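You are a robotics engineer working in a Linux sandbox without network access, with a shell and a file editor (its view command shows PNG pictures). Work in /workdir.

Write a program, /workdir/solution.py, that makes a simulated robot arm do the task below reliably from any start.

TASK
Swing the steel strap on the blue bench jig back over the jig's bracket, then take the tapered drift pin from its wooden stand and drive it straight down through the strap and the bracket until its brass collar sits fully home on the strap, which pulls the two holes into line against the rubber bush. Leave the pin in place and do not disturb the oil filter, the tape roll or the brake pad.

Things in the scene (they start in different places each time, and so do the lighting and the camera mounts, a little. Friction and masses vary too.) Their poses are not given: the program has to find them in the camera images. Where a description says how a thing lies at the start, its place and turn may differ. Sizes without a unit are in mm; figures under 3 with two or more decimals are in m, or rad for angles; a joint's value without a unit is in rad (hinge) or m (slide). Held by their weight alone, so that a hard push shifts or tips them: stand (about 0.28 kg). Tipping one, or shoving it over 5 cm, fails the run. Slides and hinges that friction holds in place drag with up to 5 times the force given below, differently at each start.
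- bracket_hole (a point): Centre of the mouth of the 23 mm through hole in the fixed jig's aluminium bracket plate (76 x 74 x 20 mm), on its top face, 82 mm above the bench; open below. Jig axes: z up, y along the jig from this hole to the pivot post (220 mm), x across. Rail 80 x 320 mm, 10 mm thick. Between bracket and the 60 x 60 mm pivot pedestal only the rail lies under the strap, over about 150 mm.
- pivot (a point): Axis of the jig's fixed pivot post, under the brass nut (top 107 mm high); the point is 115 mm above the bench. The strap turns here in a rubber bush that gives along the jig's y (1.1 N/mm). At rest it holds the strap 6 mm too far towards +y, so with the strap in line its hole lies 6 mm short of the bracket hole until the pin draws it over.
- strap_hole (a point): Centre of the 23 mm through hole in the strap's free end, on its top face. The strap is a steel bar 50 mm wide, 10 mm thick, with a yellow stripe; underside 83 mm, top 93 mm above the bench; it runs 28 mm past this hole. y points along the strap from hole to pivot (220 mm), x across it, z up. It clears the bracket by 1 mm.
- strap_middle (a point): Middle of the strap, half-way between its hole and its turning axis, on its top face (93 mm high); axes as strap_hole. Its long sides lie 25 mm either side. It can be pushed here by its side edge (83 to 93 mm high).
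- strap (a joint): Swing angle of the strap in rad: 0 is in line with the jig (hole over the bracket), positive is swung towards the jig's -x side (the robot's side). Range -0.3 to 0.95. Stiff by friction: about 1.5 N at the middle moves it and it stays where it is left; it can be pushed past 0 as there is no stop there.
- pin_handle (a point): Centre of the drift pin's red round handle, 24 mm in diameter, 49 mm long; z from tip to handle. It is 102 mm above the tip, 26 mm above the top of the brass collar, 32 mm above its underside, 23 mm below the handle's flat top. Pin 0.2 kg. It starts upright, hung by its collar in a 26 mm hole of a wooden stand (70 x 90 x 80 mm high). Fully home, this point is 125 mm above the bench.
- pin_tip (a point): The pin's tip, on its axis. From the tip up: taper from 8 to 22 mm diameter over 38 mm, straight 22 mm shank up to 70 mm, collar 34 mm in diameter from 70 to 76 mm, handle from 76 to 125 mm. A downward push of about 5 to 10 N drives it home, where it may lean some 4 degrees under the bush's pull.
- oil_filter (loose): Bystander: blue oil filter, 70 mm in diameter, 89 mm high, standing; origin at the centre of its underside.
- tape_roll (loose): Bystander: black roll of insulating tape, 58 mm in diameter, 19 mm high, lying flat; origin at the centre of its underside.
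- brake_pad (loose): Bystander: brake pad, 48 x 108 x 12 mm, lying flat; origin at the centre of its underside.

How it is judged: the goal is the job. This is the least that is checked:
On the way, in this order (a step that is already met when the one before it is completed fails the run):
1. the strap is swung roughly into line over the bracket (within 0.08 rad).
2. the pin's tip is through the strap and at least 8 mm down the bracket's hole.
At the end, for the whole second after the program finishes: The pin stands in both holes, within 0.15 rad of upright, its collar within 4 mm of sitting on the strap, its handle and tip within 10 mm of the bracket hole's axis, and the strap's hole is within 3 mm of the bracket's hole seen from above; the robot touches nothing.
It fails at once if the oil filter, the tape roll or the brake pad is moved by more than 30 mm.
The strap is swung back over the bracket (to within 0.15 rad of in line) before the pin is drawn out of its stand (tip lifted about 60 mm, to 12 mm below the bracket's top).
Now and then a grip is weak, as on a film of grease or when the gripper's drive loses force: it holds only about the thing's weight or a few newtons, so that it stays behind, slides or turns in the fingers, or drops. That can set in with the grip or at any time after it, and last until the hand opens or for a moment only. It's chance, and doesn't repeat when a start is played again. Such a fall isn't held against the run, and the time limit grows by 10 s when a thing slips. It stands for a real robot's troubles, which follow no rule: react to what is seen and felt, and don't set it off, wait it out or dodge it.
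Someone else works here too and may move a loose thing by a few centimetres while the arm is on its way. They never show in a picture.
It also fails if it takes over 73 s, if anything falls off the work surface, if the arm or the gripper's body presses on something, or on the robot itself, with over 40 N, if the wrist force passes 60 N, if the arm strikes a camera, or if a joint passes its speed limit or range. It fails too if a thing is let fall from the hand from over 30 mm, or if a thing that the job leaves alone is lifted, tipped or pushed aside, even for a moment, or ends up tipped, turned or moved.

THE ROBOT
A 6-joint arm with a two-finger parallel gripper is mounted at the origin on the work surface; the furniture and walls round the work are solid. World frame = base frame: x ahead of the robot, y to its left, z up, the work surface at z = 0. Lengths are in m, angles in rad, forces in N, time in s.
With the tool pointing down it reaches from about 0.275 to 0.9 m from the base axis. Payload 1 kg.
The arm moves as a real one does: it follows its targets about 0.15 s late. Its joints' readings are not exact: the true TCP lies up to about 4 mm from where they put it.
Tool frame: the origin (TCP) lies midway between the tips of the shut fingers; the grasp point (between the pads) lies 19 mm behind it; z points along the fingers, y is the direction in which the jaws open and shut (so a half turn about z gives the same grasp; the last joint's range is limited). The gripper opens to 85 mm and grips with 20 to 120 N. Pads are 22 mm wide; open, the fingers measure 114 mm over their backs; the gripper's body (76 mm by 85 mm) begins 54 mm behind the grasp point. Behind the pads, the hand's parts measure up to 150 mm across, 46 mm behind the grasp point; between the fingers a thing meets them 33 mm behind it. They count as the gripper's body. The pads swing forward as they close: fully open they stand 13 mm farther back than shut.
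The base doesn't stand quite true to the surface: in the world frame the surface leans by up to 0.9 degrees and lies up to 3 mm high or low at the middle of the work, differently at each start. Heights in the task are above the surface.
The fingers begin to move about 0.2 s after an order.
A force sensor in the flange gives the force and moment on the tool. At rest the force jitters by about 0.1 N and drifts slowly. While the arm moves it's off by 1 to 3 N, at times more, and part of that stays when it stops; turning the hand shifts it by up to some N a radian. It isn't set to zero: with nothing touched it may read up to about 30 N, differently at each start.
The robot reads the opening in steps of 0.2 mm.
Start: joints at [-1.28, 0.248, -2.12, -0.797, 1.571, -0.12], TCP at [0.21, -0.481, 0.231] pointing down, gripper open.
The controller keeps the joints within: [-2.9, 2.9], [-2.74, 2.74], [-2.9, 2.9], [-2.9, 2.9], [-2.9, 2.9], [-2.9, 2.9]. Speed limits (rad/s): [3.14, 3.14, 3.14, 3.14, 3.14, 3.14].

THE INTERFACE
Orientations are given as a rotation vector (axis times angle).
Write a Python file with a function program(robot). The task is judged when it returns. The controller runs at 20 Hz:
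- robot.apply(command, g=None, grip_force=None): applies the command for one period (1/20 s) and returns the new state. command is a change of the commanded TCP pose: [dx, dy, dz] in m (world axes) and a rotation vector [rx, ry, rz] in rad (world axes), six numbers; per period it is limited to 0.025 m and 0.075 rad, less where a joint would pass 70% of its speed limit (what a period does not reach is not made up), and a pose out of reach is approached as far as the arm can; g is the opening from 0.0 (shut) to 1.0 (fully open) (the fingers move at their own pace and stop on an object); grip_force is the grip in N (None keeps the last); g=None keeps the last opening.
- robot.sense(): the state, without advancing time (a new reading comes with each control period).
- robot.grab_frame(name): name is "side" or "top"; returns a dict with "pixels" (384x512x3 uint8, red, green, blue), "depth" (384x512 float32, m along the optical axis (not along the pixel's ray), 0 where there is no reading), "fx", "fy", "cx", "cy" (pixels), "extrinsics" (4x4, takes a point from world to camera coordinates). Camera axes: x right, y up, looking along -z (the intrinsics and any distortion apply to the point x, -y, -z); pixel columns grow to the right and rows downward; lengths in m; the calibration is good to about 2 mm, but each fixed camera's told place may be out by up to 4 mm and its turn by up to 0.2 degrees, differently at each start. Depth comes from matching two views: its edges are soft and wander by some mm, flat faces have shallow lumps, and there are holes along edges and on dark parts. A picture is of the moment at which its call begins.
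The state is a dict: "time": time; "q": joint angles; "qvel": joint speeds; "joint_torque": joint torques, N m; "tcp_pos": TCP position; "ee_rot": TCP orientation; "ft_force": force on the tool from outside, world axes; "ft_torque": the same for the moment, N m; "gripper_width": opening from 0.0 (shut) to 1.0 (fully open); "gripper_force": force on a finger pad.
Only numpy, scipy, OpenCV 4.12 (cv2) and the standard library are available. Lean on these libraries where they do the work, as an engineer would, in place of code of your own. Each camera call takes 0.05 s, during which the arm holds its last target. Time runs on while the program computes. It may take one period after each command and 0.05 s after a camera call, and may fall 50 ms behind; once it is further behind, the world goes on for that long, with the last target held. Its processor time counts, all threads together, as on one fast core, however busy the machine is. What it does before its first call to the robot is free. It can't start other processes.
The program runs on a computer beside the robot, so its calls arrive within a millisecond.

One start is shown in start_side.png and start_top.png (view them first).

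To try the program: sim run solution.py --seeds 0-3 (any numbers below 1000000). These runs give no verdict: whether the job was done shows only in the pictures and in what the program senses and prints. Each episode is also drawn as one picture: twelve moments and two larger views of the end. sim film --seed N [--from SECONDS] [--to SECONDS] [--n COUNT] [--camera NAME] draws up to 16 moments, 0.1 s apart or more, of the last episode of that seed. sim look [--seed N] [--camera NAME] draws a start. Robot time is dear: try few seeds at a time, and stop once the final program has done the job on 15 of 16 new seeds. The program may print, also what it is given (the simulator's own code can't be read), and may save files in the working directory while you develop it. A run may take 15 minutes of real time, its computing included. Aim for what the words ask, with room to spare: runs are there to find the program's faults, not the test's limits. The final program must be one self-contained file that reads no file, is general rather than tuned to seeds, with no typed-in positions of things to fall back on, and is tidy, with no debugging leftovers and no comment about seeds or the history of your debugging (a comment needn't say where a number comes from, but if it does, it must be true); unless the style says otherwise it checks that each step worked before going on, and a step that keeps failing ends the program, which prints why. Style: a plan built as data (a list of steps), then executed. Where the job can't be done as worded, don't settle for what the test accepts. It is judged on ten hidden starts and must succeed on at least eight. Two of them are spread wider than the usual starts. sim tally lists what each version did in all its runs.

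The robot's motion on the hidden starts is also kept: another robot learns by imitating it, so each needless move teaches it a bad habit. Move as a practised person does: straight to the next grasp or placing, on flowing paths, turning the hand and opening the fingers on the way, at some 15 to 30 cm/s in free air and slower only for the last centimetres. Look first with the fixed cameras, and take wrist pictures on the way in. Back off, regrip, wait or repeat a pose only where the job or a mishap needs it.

View /workdir/start_side.png

View /workdir/start_top.png

```bash
cd /workdir; ls -la; sim --help; sim run --help; sim film --help; sim look --help; python3 -c "import sys,numpy,scipy,cv2;print(sys.version,numpy.__version__,scipy.__version__,cv2.__version__)"; nproc
```

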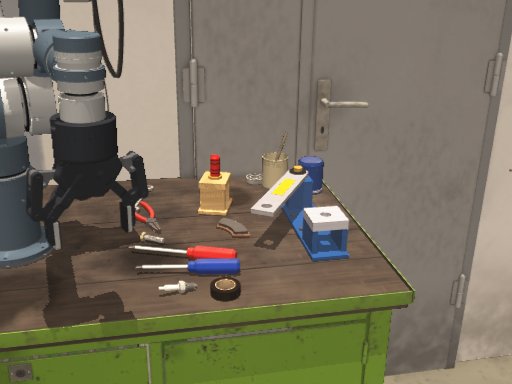

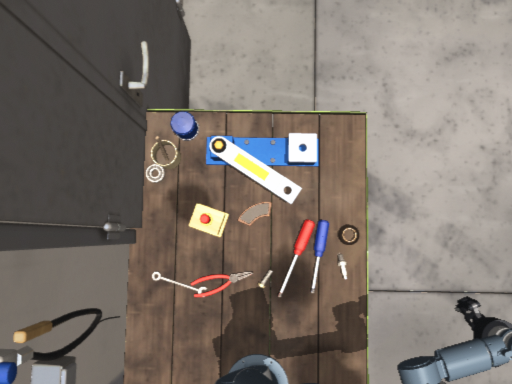

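```text
total 460
drwxr-xr-x  3 agent agent   4096 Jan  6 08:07 .
drwxr-xr-x 23 root  root    4096 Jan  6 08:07 ..
drwxr-xr-x  2 agent agent   4096 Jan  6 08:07 pics
-rw-r--r--  1 agent agent 217850 Jan  1  1970 start_side.png
-rw-r--r--  1 agent agent 234688 Jan  1  1970 start_top.png
usage: sim [-h] {run,look,film,tally} ...

positional arguments:
  {run,look,film,tally}

options:
  -h, --help            show this help message and exit
usage: sim run [-h] [--seeds SEEDS] [--film] program

positional arguments:
  program

options:
  -h, --help     show this help message and exit
  --seeds SEEDS
  --film
usage: sim film [-h] [--seed SEED] [--from START] [--to STOP] [--n N]
                [--camera CAMERA]

options:
  -h, --help       show this help message and exit
  --seed SEED
  --from START
  --to STOP
  --n N
  --camera CAMERA
usage: sim look [-h] [--seed SEED] [--camera CAMERA]

options:
  -h, --help       show this help message and exit
  --seed SEED
  --camera CAMERA
3.13.15 (main, Aug  5 2026, 12:25:43) [GCC 15.3.0] 2.3.5 1.16.1 4.12.0
4
```

```bash
cd /workdir; mkdir -p data; cat > dump.py <<'E'
import numpy as np, pickle, os, time
def program(robot):
    s=robot.sense()
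    fr={n:[robot.grab_frame(n) for _ in range(3)] for n in ("top","side")}
    k=len(os.listdir("data"))
    pickle.dump((s,fr),open(f"data/d{k}.pkl","wb"))
    print(k,s)
    for n in fr:
        f=fr[n][0]; print(n,{k:v for k,v in f.items() if k not in("pixels","depth")})
E
sim run dump.py --seeds 0-1; ls data pics; sim tally
```

```bash
cd /workdir; for s in 2 3; do sim look --seed $s; done; ls pics
```

```text
seed 0: ran (1.6 s)
  peaks (forces smoothed over 0.04 s; joint_speed as a share of its limit): {'wrist_N': 0.58, 'joint_speed': 0.01}
  printed:
    1 {'time': 0.0, 'q': array([-1.28005253,  0.25327855, -2.12686968, -0.79084281,  1.57086682,
           -0.12010246]), 'qvel': array([-0.00166539,  0.01452435, -0.02103972,  0.01867795, -0.00181228,
           -0.00018715]), 'joint_torque': array([-1.59105241e-01, -2.08858272e+01,  1.20758386e+01, -3.42777499e+00,
           -9.97322326e-03,  3.45525250e-03]), 'tcp_pos': array([ 0.20827482, -0.47654155,  0.22438656]), 'ee_rot': array([-2.61778221,  1.71499611,  0.02207981]), 'ft_force': array([ 2.47337051,  4.55811606, -7.62236016]), 'ft_torque': array([ 0.14131668, -0.01547191,  0.03722496]), 'gripper_force': 0.0, 'gripper_width': 1.0001170960187353}
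    top {'fx': 502.2600000763279, 'fy': 502.2600000763279, 'cx': 257.76953704411466, 'cy': 184.5655247152807, 'extrinsics': array([[ 0.00408422, -0.99997154, -0.00634407,  0.01107215],
           [ 0.99458811,  0.00340344,  0.10384077, -0.56051312],
           [-0.10381622, -0.00673384,  0.9945737 , -1.35277568],
           [ 0.        ,  0.        ,  0.        ,  1.        ]])}
    side {'fx': 589.0759475432219, 'fy': 589.0759475432219, 'cx': 258.70714855329106, 'cy': 189.3580410388623, 'extrinsics': array([[ 0.97291578, -0.23005808, -0.02254232, -0.52359117],
           [ 0.10616362,  0.35807098,  0.92763919, -0.14445031],
           [-0.20533914, -0.90490798,  0.37279671, -1.24754528],
           [ 0.        ,  0.        ,  0.        ,  1.        ]])}
seed 1: ran (1.6 s)
  peaks (forces smoothed over 0.04 s; joint_speed as a share of its limit): {'wrist_N': 0.03, 'joint_speed': 0.0}
  printed:
    0 {'time': 0.0, 'q': array([-1.28019054,  0.24763915, -2.12014695, -0.79065598,  1.57075719,
           -0.12009908]), 'qvel': array([-8.51865967e-04, -1.57086974e-04, -6.28352631e-06,  5.18039259e-04,
           -4.81901508e-04,  5.52127335e-04]), 'joint_torque': array([ 2.49690855e-01, -2.77170827e+01,  1.56840649e+01, -3.51185322e+00,
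            1.42651933e-02,  8.32293777e-03]), 'tcp_pos': array([ 0.20918864, -0.47993249,  0.23006584]), 'ee_rot': array([-2.62435   ,  1.71956263,  0.00763831]), 'ft_force': array([ 0.62471138, -4.48491794, -1.96929339]), 'ft_torque': array([0.01481716, 0.00446367, 0.00380358]), 'gripper_force': 0.0, 'gripper_width': 1.0001170960187353}
    top {'fx': 502.2600000763279, 'fy': 502.2600000763279, 'cx': 257.76953704411466, 'cy': 184.5655247152807, 'extrinsics': array([[-0.01924719, -0.99978684,  0.00747074,  0.00323417],
           [ 0.99756821, -0.01870278,  0.06714073, -0.52904268],
           [-0.0669867 ,  0.00874484,  0.99771555, -1.3669379 ],
           [ 0.        ,  0.        ,  0.        ,  1.        ]])}
    side {'fx': 589.0759475432219, 'fy': 589.0759475432219, 'cx': 258.70714855329106, 'cy': 189.3580410388623, 'extrinsics': array([[ 0.97642873, -0.21474351, -0.02172939, -0.52812384],
           [ 0.1082241 ,  0.3999987 ,  0.91010361, -0.12256106],
           [-0.18674712, -0.89100296,  0.41381064, -1.25993537],
           [ 0.        ,  0.        ,  0.        ,  1.        ]])}
2 run
data:
d0.pkl
d1.pkl

pics:
version 1, dump.py: 2 runs, on seeds 0-1; peak wrist force 1 N, highest fall 0 mm, largest shift of a thing to be left alone 0 mm
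The program as it stands hasn't run.
```

```text
picture: /workdir/pics/look_1.png
picture: /workdir/pics/look_2.png
look_1.png
look_2.png
```

View /workdir/pics/look_1.png

View /workdir/pics/look_2.png

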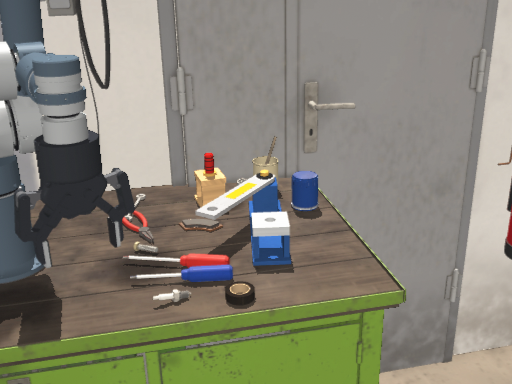

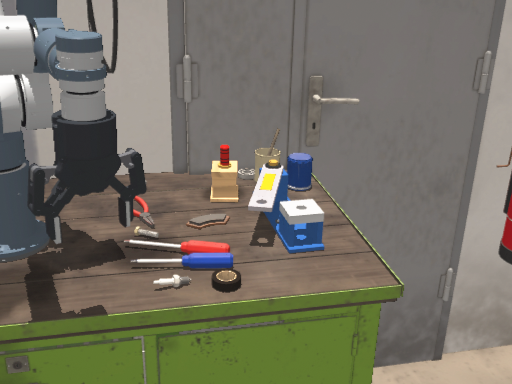

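```bash
cd /workdir; cat > dump.py <<'E'
import numpy as np, pickle, os, time
def program(robot):
    s=robot.sense()
    fr={n:[robot.grab_frame(n) for _ in range(3)] for n in ("top","side")}
    k=int(fr['top'][0]['extrinsics'][0,3]*1e6)%100000
    pickle.dump((s,fr),open(f"data/e{k}.pkl","wb"))
    print(k)
E
sim run dump.py --seeds 2-11 | grep -v peaks | tr '\n' ' '
cat > v1.py <<'E'
import pickle,glob,numpy as np,cv2
fs=sorted(glob.glob('data/*.pkl'))
T=[];S=[]
for f in fs:
    s,fr=pickle.load(open(f,'rb'))
    T.append(cv2.resize(fr['top'][0]['pixels'][80:280,130:380,::-1],None,fx=1.6,fy=1.6))
    S.append(cv2.resize(fr['side'][0]['pixels'][110:310,150:400,::-1],None,fx=1.6,fy=1.6))
for n,L in(('T',T),('S',S)):
    cv2.imwrite(f'pics/{n}.png',np.vstack([np.hstack(L[i:i+4]) for i in range(0,12,4)]))
s,fr=pickle.load(open('data/d1.pkl','rb'))
o=[]
for n,sl in(('top',np.s_[110:250,170:340]),('side',np.s_[135:275,185:355])):
    f=fr[n][0];d=f['depth'];v,u=np.mgrid[:384,:512]
    P=np.stack([(u-f['cx'])/f['fx']*d,-(v-f['cy'])/f['fy']*d,-d,np.ones_like(d)],-1)@np.linalg.inv(f['extrinsics']).T
    z=cv2.applyColorMap(np.clip((P[...,2]+.01)/.15*255,0,255).astype('u1'),cv2.COLORMAP_TURBO);z[d==0]=0
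    o.append(np.hstack([cv2.resize(a[sl],None,fx=5,fy=5,interpolation=0) for a in(f['pixels'][...,::-1],z)]))
    print(np.std(fr[n][0]['pixels'].astype(float)-fr[n][1]['pixels']), np.median(np.abs(fr[n][0]['depth']-fr[n][1]['depth'])))
cv2.imwrite('pics/z.png',np.vstack(o))
E
python3 v1.py
```

```text
seed 2: ran (1.6 s)   printed:     16716 seed 3: ran (1.6 s)   printed:     8972 seed 4: ran (1.6 s)   printed:     7993 seed 5: ran (1.6 s)   printed:     7842 seed 6: ran (1.6 s)   printed:     79518 seed 7: ran (1.6 s)   printed:     84857 seed 8: ran (1.6 s)   printed:     5981 seed 9: ran (1.6 s)   printed:     10908 seed 10: ran (1.6 s)   printed:     94222 seed 11: ran (1.6 s)   printed:     97616 10 run 1.2073703775489761 0.0035404563
2.0478876163229525 0.0031857193
```

View /workdir/pics/T.png

View /workdir/pics/S.png

View /workdir/pics/z.png

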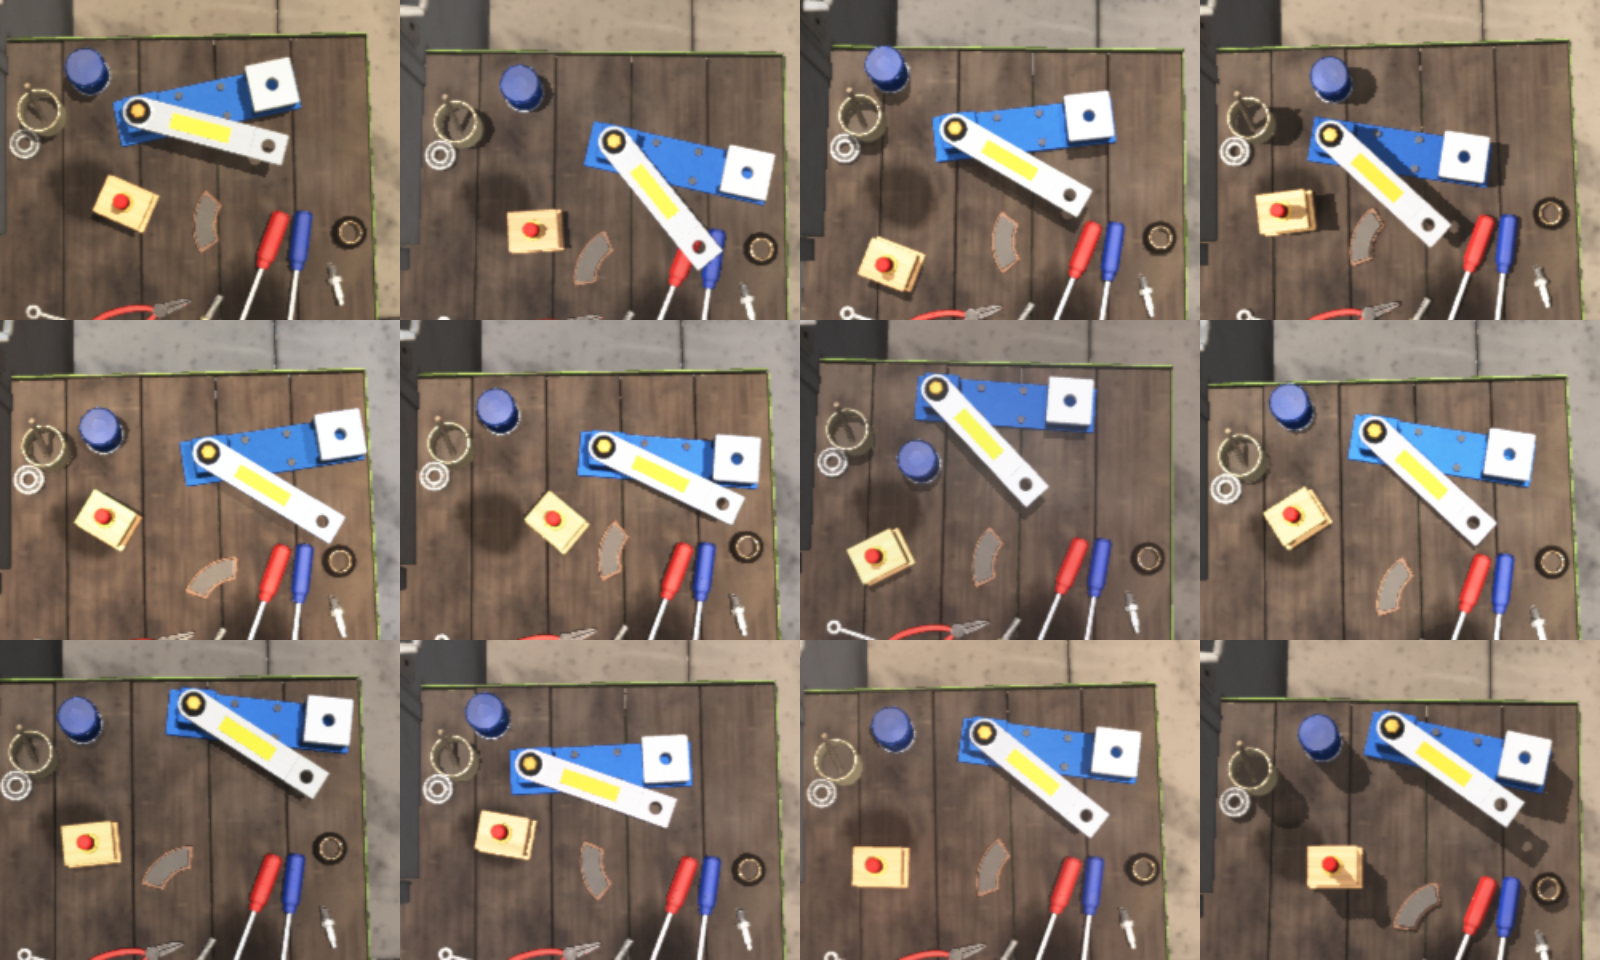

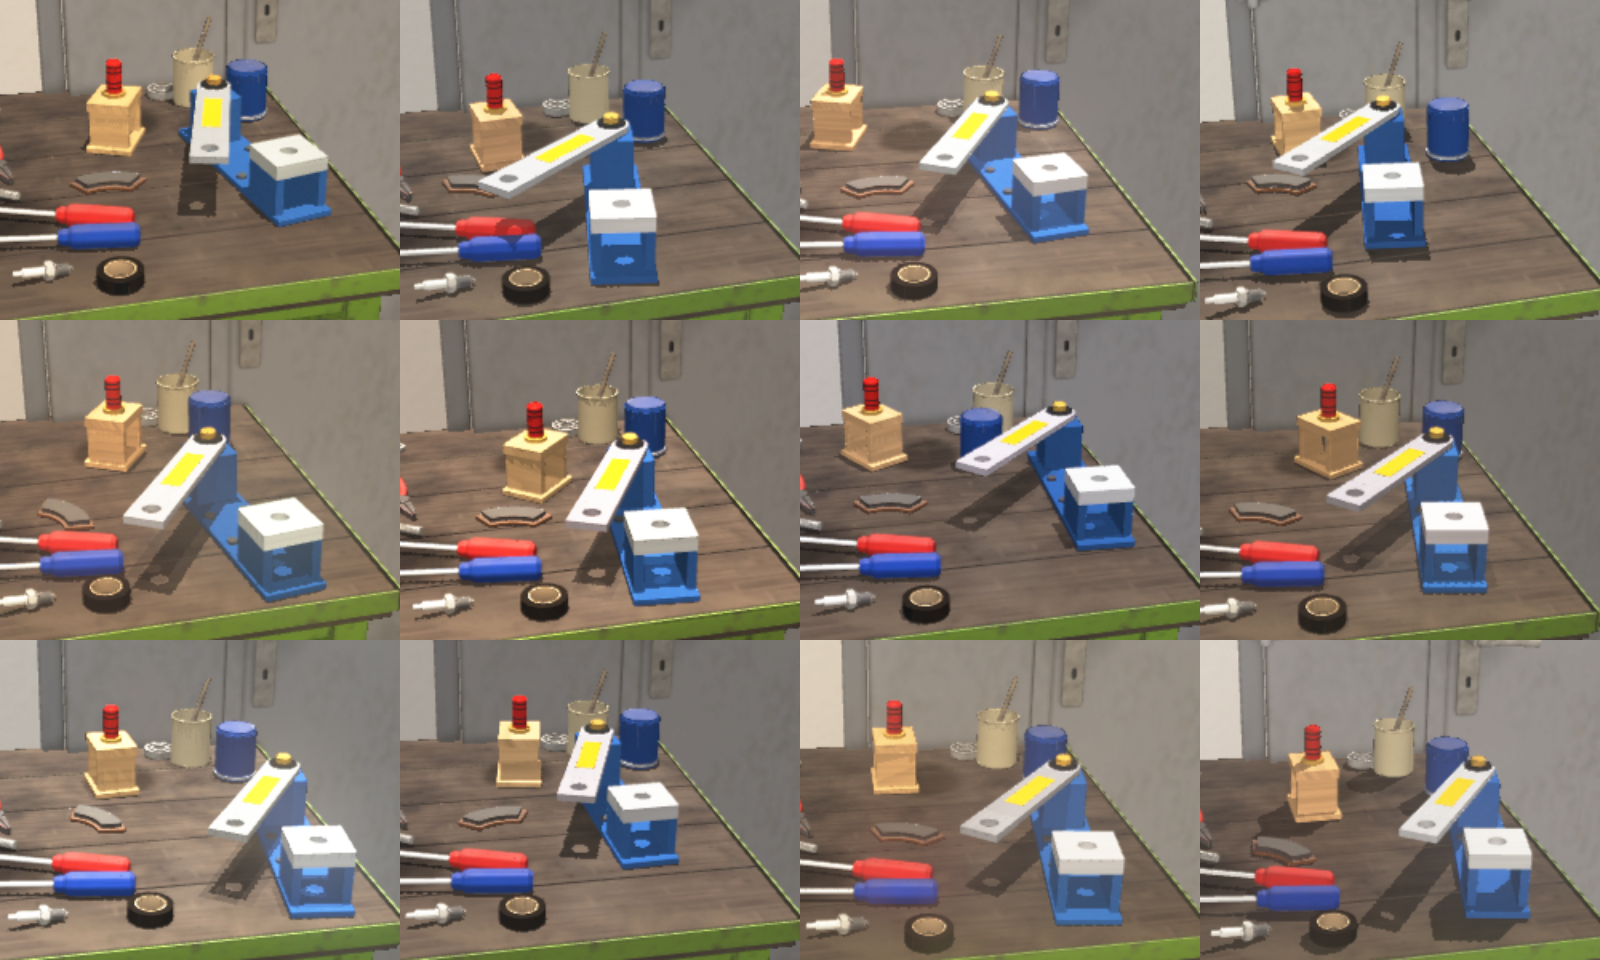

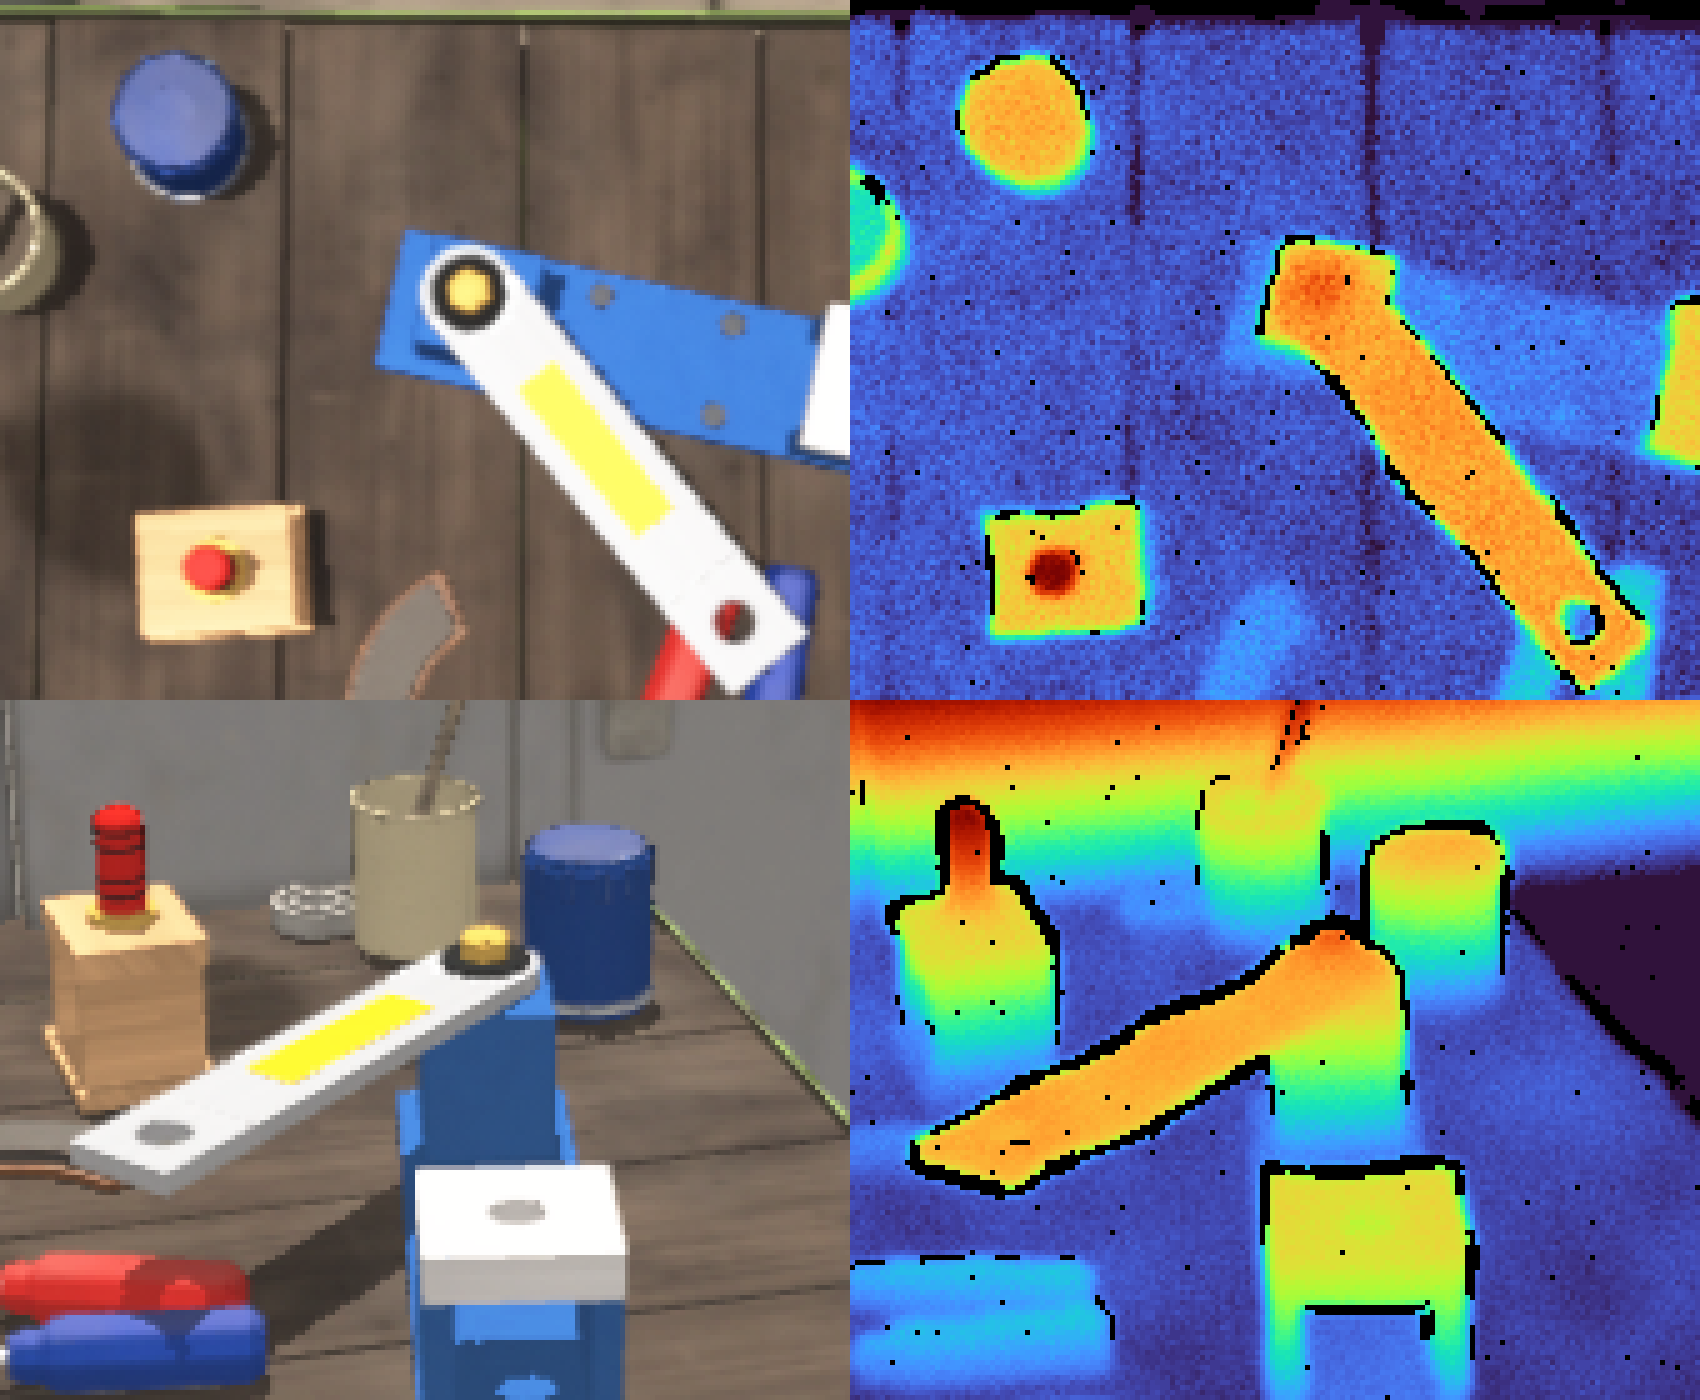

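```bash
cd /workdir; cat > vis.py <<'E'
import cv2
import numpy as np
from scipy import ndimage, optimize

STRAP_TOP, BRACKET_TOP, NUT_TOP, STAND_TOP = 0.093, 0.082, 0.107, 0.080
STRAP_LENGTH, STRAP_HALF, STRAP_NOSE, BUSH_OFFSET = 0.220, 0.025, 0.028, 0.006
HOLE_RADIUS=0.0115
def unit(a): return np.array([np.cos(a), np.sin(a)])
def wrap(a): return (a+np.pi)%(2*np.pi)-np.pi

class View:
    def __init__(self, frame, bench=None):
        self.rgb = frame["pixels"].astype(np.float32)
        self.depth = frame["depth"]
        self.focal = np.array([frame["fx"], frame["fy"]]); self.centre=np.array([frame["cx"], frame["cy"]])
        e=np.asarray(frame["extrinsics"])
        self.rot = e[:3,:3]*np.array([[1],[-1],[-1]])
        self.eye = -e[:3,:3].T@e[:3,3]
        self.bench = self.fit_bench() if bench is None else bench
    def rays(self, uv):
        xy=(np.asarray(uv,float)-self.centre)/self.focal
        return np.concatenate([xy,np.ones_like(xy[...,:1])],-1)@self.rot
    def cloud(self, step=1):
        v,u=np.mgrid[0:self.depth.shape[0]:step,0:self.depth.shape[1]:step]
        d=self.depth[::step,::step]
        return self.eye+self.rays(np.stack([u,v],-1))*np.where(d>0,d,np.nan)[...,None]
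    def fit_bench(self):
        p=self.cloud(3).reshape(-1,3)
        p=p[(np.abs(p[:,2])<0.025)&(np.hypot(p[:,0],p[:,1])<0.9)&(p[:,0]>0.2)]
        a=np.c_[p[:,:2],np.ones(len(p))]
        plane=np.array([0,0,np.median(p[:,2])])
        for band in (0.012,0.008,0.006,0.006):
            k=np.abs(a@plane-p[:,2])<band
            plane=np.linalg.lstsq(a[k],p[k,2],rcond=None)[0]
        return plane
    def height(self,p): return p[...,2]-p[...,:2]@self.bench[:2]-self.bench[2]
    def lift(self,xy,h):
        xy=np.asarray(xy,float)
        return np.concatenate([xy,(xy@self.bench[:2]+self.bench[2]+h)[...,None]],-1)
    def project(self,p):
        c=(p-self.eye)@self.rot.T
        return c[...,:2]/c[...,2:]*self.focal+self.centre
    def drop(self,uv,h):
        r=self.rays(uv)
        t=(h-self.height(self.eye))/(r[...,2]-r[...,:2]@self.bench[:2])
        return self.eye[:2]+r[...,:2]*np.asarray(t)[...,None]
E
cat > v2.py <<'E'
import pickle,glob,numpy as np,cv2
from vis import *
fs=sorted(glob.glob('data/*.pkl'))
O=[]
for f in fs:
    s,fr=pickle.load(open(f,'rb'))
    t=View(fr['top'][0]); sd=View(fr['side'][0])
    out=[]
    for v in (t,sd):
        P=v.cloud();h=v.height(P);r,g,b=v.rgb.transpose(2,0,1)
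        m=(g>0.82*r)&(b<0.62*g)&(g>120)&(abs(h-.093)<.012)
        n,l,st,c=cv2.connectedComponentsWithStats(m.astype('u1'))
        k=1+np.argmax(st[1:,4]); vv,uu=np.nonzero(l==k)
        xy=v.drop(np.c_[uu,vv],.093); c=xy.mean(0); w,V=np.linalg.eigh(np.cov(xy.T))
        print(f[5:],np.round(v.bench*1e3,1),round((v.bench@[.5,0,1])*1e3,1),np.round(c*1e3,1),np.round(np.sqrt(12*w)*1e3,1),round(np.nanmedian(h[l==k])*1e3,1),np.median(v.rgb[l==k],0),np.round(v.eye,2))
        if v is t: c0=c;d=V[:,1]*np.sign(V[1,1])
        a,bb=np.mgrid[-50:50:.5,-160:160:.5]*1e-3
        pts=c0+bb[...,None]*d+a[...,None]*np.array([d[1],-d[0]])
        uv=v.project(v.lift(pts,.093)).astype('f4')
        out.append(cv2.remap(v.rgb,uv[...,0],uv[...,1],cv2.INTER_CUBIC).clip(0,255).astype('u1')[...,::-1])
    O.append(np.hstack(out))
cv2.imwrite('pics/z.png',np.vstack(O[:6]))
E
python3 v2.py
```

View /workdir/pics/z.png

```text
d0.pkl [-13.4   1.2   4. ] -2.7 [5.901e+02 5.000e-01] [25.8 98.6] 94.1 [255. 252.  95.] [0.44 0.01 1.4 ]
d0.pkl [-14.6  -0.8   4.9] -2.4 [595.5  -4. ] [26.1 99.6] 91.9 [255. 246.  41.] [ 0.29 -1.19  0.62]
d1.pkl [-2.   8.8  4.4] 3.4 [515.1 -67.6] [23.8 97.1] 94.3 [255. 253. 105.] [0.42 0.   1.4 ]
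d1.pkl [-4.4 12.4  4.3] 2.1 [510.7 -68.3] [ 25.4 100. ] 92.7 [255. 251.  52.] [ 0.27 -1.2   0.59]
e10908.pkl [-10.8  -6.1   5.6] 0.2 [557.3   8.7] [23.3 97. ] 93.4 [255. 253.  99.] [0.41 0.   1.42]
e10908.pkl [-14.2  -1.4   5.9] -1.2 [547.7  10.9] [25.1 99.2] 95.1 [255. 253.  71.] [ 0.29 -1.21  0.61]
e16716.pkl [ 3.2 11.9  0.8] 2.3 [521.6  46.9] [23.6 97.3] 93.8 [255. 245.  87.] [ 0.4  -0.02  1.42]
e16716.pkl [ 5.  15.3 -0.5] 2.0 [516.6  46.6] [24.6 99.5] 92.9 [255. 239.  45.] [ 0.29 -1.2   0.6 ]
e5981.pkl [-7.7 -1.7  4.7] 0.8 [ 549.  -103.3] [22.8 96.9] 93.6 [254. 255. 107.] [0.4  0.01 1.42]
e5981.pkl [-8.2 -2.2  2.8] -1.3 [ 550.5 -108.6] [ 25.7 100.9] 94.6 [255. 253.  69.] [ 0.3  -1.18  0.61]
e7842.pkl [-1.9 12.5 -5.2] -6.2 [566.3 -96.2] [23.4 96. ] 96.7 [254. 254. 101.] [ 0.39 -0.02  1.42]
e7842.pkl [-0.8 14.9  0.1] -0.3 [565.  -92.5] [ 25.8 101.1] 96.7 [255. 255.  51.] [ 0.3  -1.21  0.59]
e79518.pkl [-9.9  2.1  7.2] 2.2 [623.9  37.8] [23.8 97.3] 94.4 [250. 249. 102.] [ 0.42 -0.02  1.43]
e79518.pkl [-10.1   4.6   8.9] 3.9 [625.   39.3] [25.  99.9] 94.2 [254. 238.  41.] [ 0.28 -1.2   0.62]
e7993.pkl [-12.7  -1.    6.3] -0.1 [581.7 -36.3] [23.2 96.9] 94.3 [254. 254. 103.] [0.43 0.01 1.4 ]
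e7993.pkl [-14.    2.3  11.1] 4.1 [582.4 -41.7] [ 25.6 100.3] 94.2 [254. 238.  55.] [ 0.28 -1.18  0.63]
e84857.pkl [10.5 13.6 -6.9] -1.7 [644.  -93.9] [25.2 98.6] 95.0 [252. 248.  83.] [ 0.41 -0.    1.39]
e84857.pkl [ 7.1 12.7 -3.9] -0.3 [638.8 -91.3] [25.2 99.8] 93.7 [255. 255.  85.] [ 0.27 -1.22  0.57]
e8972.pkl [12.5  1.  -9.7] -3.5 [572.1  26.2] [24.5 97.4] 94.7 [255. 248.  94.] [ 0.4  -0.01  1.42]
e8972.pkl [ 15.5   1.8 -16.7] -9.0 [574.8  32.8] [ 26.2 100.3] 92.7 [255. 245.  50.] [ 0.26 -1.2   0.6 ]
e94222.pkl [-11.   10.6   4.4] -1.1 [597.4 -69. ] [23.9 97.7] 93.0 [255. 253. 108.] [ 0.42 -0.01  1.43]
e94222.pkl [-14.   10.6  10.3] 3.3 [594.5 -65.5] [ 27.1 100.5] 93.4 [255. 238.  61.] [ 0.29 -1.18  0.59]
e97616.pkl [ 1.5 -4.6 -6.2] -5.4 [629.9 -59.9] [23.9 98.6] 93.6 [255. 245.  86.] [0.39 0.01 1.39]
e97616.pkl [ 4.9 -2.6 -2.8] -0.3 [634.1 -57.1] [ 25.5 100.1] 91.8 [252. 226.  64.] [ 0.27 -1.19  0.6 ]
```

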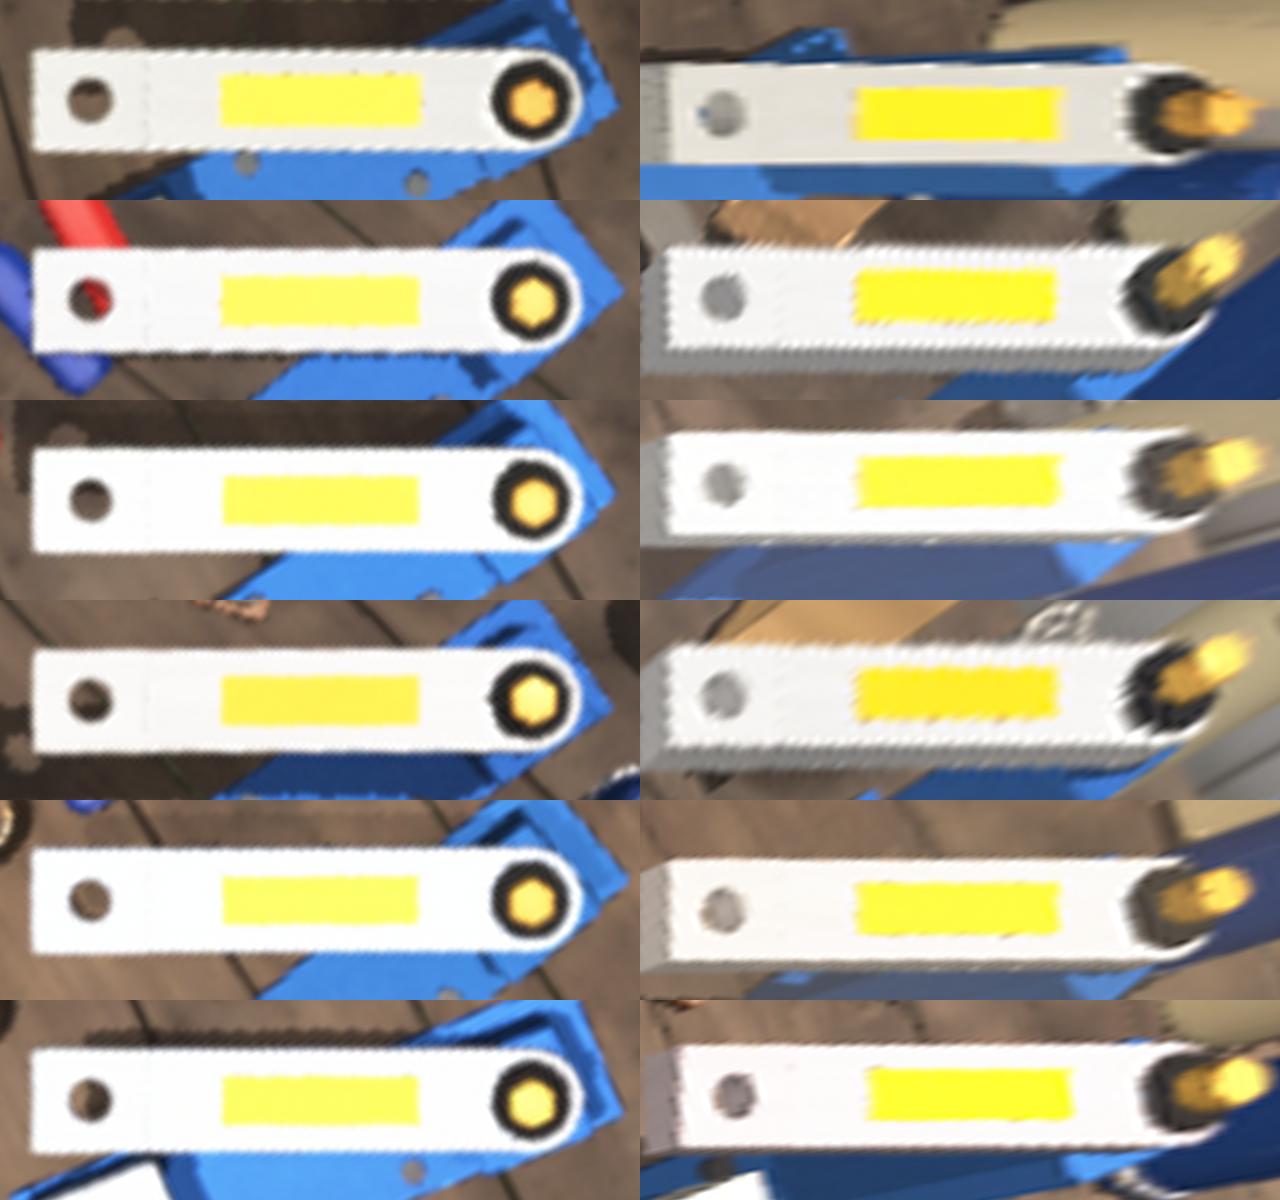

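```bash
cd /workdir; cat >> vis.py <<'E'

def segment(a,b,n):
    a,b=np.array(a),np.array(b)
    t=(np.arange(n)[:,None]+0.5)/n
    return np.c_[a+t*(b-a),np.tile((b-a)/np.linalg.norm(b-a),(n,1))]
def box(x,y0,y1,n):
    c=[(x,y0),(x,y1),(-x,y1),(-x,y0)]
    return np.vstack([segment(c[i],c[(i+1)%4],n[i%2]) for i in range(4)])
def ring(y,r,n):
    a=np.linspace(0,2*np.pi,n,endpoint=False)
    return np.c_[r*np.cos(a),y+r*np.sin(a),-np.sin(a),np.cos(a)]
def dark(o): return o*[1,1,-1,-1]
STRAP_MARKS=np.vstack([dark(ring(0,HOLE_RADIUS,32)),dark(box(.013,.065,.165,(24,8)))])
STRAP_OUTLINE=np.vstack([STRAP_MARKS,segment((STRAP_HALF,-STRAP_NOSE),(STRAP_HALF,.19),30),segment((-STRAP_HALF,.19),(-STRAP_HALF,-STRAP_NOSE),30),segment((-STRAP_HALF,-STRAP_NOSE),(STRAP_HALF,-STRAP_NOSE),16)])
BRACKET_OUTLINE=np.vstack([dark(ring(0,HOLE_RADIUS,32)),box(.038,-.037,.037,(16,16))])
def sample(img,uv): return ndimage.map_coordinates(img,[uv[...,1],uv[...,0]],order=1,mode="nearest")
def contrast(view,outline,origin,heading,h,reach=0.8):
    y=unit(heading);axes=np.array([[y[1],-y[0]],y])
    xy=origin+outline[:,:2]@axes
    uv=view.project(view.lift(xy,h))
    t=view.project(view.lift(xy+1e-3*outline[:,2:]@axes,h))-uv
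    n=t[:,::-1]*[1,-1]*reach/np.linalg.norm(t,axis=1,keepdims=True)
    a,b=sample(view.white,np.stack([uv+n,uv-n]))
    return np.mean(a-b)
def climb(score,start,steps):
    start=np.array(start,float);steps=np.array(steps,float);n=len(start)
    r=optimize.minimize(lambda k:-score(start+k*steps),np.zeros(n),method="Nelder-Mead",options=dict(initial_simplex=np.vstack([np.zeros(n),np.eye(n)]),xatol=.05,fatol=np.inf))
    return start+r.x*steps,-r.fun
E
cat > v3.py <<'E'
import pickle,glob,time,numpy as np,cv2
from vis import *
fs=sorted(glob.glob('data/*.pkl'))
O=[]
for f in fs:
    s,fr=pickle.load(open(f,'rb'))
    t0=time.process_time()
    v=View(fr['top'][0]); sd=View(fr['side'][0])
    for w in(v,sd): w.white=w.rgb.min(2)
    P=v.cloud();h=v.height(P);r,g,b=v.rgb.transpose(2,0,1)
    m=(g>0.82*r)&(b<0.62*g)&(g>120)&(abs(h-.093)<.012)
    n,l,st,c=cv2.connectedComponentsWithStats(m.astype('u1'))
    k=1+np.argmax(st[1:,4]); vv,uu=np.nonzero(l==k)
    xy=v.drop(np.c_[uu,vv],.093); c=xy.mean(0); w,V=np.linalg.eigh(np.cov(xy.T))
    a=np.arctan2(V[1,1],V[0,1])
    a=max((a,a+np.pi),key=lambda a:contrast(v,STRAP_OUTLINE,c-.115*unit(a),a,STRAP_TOP,1.5))
    p,sc=climb(lambda p:contrast(v,STRAP_OUTLINE,p[:2]-.115*unit(p[2]),p[2],STRAP_TOP),[*c,a],[.001,.001,.01])
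    axis=p[:2]+.105*unit(p[2]); a=p[2]
    hd=max(a+np.arange(-.3,.95,.012),key=lambda q:contrast(v,BRACKET_OUTLINE,axis-.226*unit(q),q,BRACKET_TOP,1.5))
    q,sb=climb(lambda p:contrast(v,BRACKET_OUTLINE,p[:2],p[2],BRACKET_TOP),[*(axis-.226*unit(hd)),hd],[.001,.001,.02])
    hole=q[:2];d=axis-hole;hd=np.arctan2(d[1],d[0])
    shole=axis-.22*unit(a)
    fs_=lambda s,r=.8:contrast(sd,STRAP_MARKS,shole+s,a,STRAP_TOP,r)
    fb_=lambda s,r=.8:contrast(sd,BRACKET_OUTLINE,hole+s,hd,BRACKET_TOP,r)
    s0,_=climb(lambda s:fs_(s,3)+fb_(s,3),[0,0],[.005,.005])
    s1,c1=climb(fs_,s0,[.001,.002]);s2,c2=climb(fb_,s0,[.001,.002])
    s3,c3=climb(lambda s:contrast(sd,BRACKET_OUTLINE[:32],hole+s,hd,BRACKET_TOP),s0,[.001,.002])
    s4,c4=climb(lambda s:contrast(sd,STRAP_MARKS[:32],shole+s,a,STRAP_TOP),s0,[.001,.002])
    h2,_=climb(lambda p:contrast(v,BRACKET_OUTLINE[:32],p,hd,BRACKET_TOP),hole,[.001,.001])
    print(f[5:12],f"{time.process_time()-t0:.3f} hole{np.round(hole*1e3)} L {np.linalg.norm(d)*1e3:.1f} yaw {hd-np.pi/2:.2f} dyaw {wrap(q[2]-hd):.3f} th {wrap(hd-a):.2f} sc {sc:.0f} {sb:.0f} holeonly",np.round((h2-hole)*1e3,1),'side',np.round(s1*1e3,1),np.round((s2-s1)*1e3,1),np.round((s3-s1)*1e3,1),np.round((s4-s1)*1e3,1),round(c1),round(c2),round(c3),round(c4))
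    out=[]
    for w,o in((v,hole),(sd,hole+s2)):
        aa,bb=np.mgrid[-55:55:.5,-55:55:.5]*1e-3;d=unit(hd)
        uv=w.project(w.lift(o+bb[...,None]*d+aa[...,None]*np.array([d[1],-d[0]]),.082)).astype('f4')
        im=cv2.remap(w.rgb,uv[...,0],uv[...,1],cv2.INTER_CUBIC).clip(0,255).astype('u1')[...,::-1].copy()
        cv2.rectangle(im,(36,34),(184,186),(0,0,255));cv2.circle(im,(110,110),23,(0,0,255));out.append(im)
    O.append(np.hstack(out))
cv2.imwrite('pics/z.png',np.vstack([np.hstack(O[i:i+3]) for i in range(0,12,3)]))
E
python3 v3.py
```

View /workdir/pics/z.png

```text
d0.pkl 0.072 hole[ 663. -120.] L 225.7 yaw 0.20 dyaw 0.006 th 0.47 sc 115 122 holeonly [ 0.2 -0.2] side [ 6.  -4.2] [ 0.2 -0.1] [ 0.4 -1.1] [-0.2 -1.2] 106 80 67 63
d1.pkl 0.063 hole[ 548. -222.] L 225.2 yaw -0.22 dyaw -0.002 th 0.68 sc 118 101 holeonly [ 0.1 -0.6] side [-3.   0.3] [-0.1  0.4] [-0.3 -0.7] [ 0.1 -1.5] 123 103 63 82
e10908. 0.057 hole[ 636. -124.] L 225.3 yaw 0.12 dyaw 0.004 th 0.64 sc 121 117 holeonly [ 0.2 -0.2] side [-9.   3.1] [1.1 0.1] [ 0.7 -1.3] [ 0.7 -2.1] 115 79 62 74
e16716. 0.061 hole[ 554. -100.] L 225.1 yaw -0.18 dyaw 0.006 th 0.59 sc 124 124 holeonly [0.1 0.3] side [-3.8  1.1] [0.5 0.2] [ 0.5 -0.5] [ 0.3 -1.3] 123 103 65 77
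e5981.p 0.061 hole[ 634. -239.] L 225.3 yaw 0.13 dyaw 0.003 th 0.70 sc 110 108 holeonly [ 0.1 -0. ] side [ 2.7 -3.8] [0.3 0.5] [-0.1 -0.6] [ 0.1 -1.2] 119 83 64 84
e7842.p 0.058 hole[ 592. -227.] L 225.1 yaw -0.10 dyaw -0.000 th 0.37 sc 119 118 holeonly [-0.1 -0.3] side [-0.6  4.9] [ 0.5 -0.9] [ 0.3 -1.9] [-0.1 -1.1] 137 100 85 105
e79518. 0.061 hole[ 687. -115.] L 225.9 yaw -0.05 dyaw -0.007 th 0.75 sc 115 117 holeonly [-0.2  0. ] side [2.  2.8] [-0.5  0.3] [-0.9 -0.5] [-0.2 -0.7] 128 91 71 78
e7993.p 0.058 hole[ 613. -183.] L 225.7 yaw -0.19 dyaw 0.000 th 0.59 sc 119 110 holeonly [ 0.  -0.2] side [ 2.2 -4.1] [1.  0.9] [ 0.6 -0.1] [-0.  -1.6] 117 101 80 89
e84857. 0.061 hole[ 676. -231.] L 225.7 yaw -0.12 dyaw -0.002 th 0.47 sc 126 126 holeonly [ 0.1 -0.1] side [-3.9  4.1] [-0.6 -0.4] [-0.6 -1.6] [-0.  -0.7] 120 72 56 92
e8972.p 0.059 hole[ 617. -101.] L 225.7 yaw 0.04 dyaw -0.003 th 0.39 sc 122 117 holeonly [0.1 0. ] side [3.2 7.6] [ 0.2 -0.8] [-0.4 -1.7] [-0.2 -0.5] 130 98 83 92
e94222. 0.060 hole[ 630. -213.] L 225.5 yaw -0.16 dyaw 0.000 th 0.55 sc 113 104 holeonly [ 0.3 -0.6] side [-1.5  4.9] [1.  0.2] [ 0.5 -0.9] [ 0.3 -1.7] 87 74 48 50
e97616. 0.059 hole[ 645. -195.] L 225.6 yaw -0.21 dyaw -0.004 th 0.41 sc 125 115 holeonly [0.1 0.2] side [5.3 4.1] [ 0.4 -0.3] [ 0.5 -1. ] [ 0.8 -1.9] 98 80 49 53
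```

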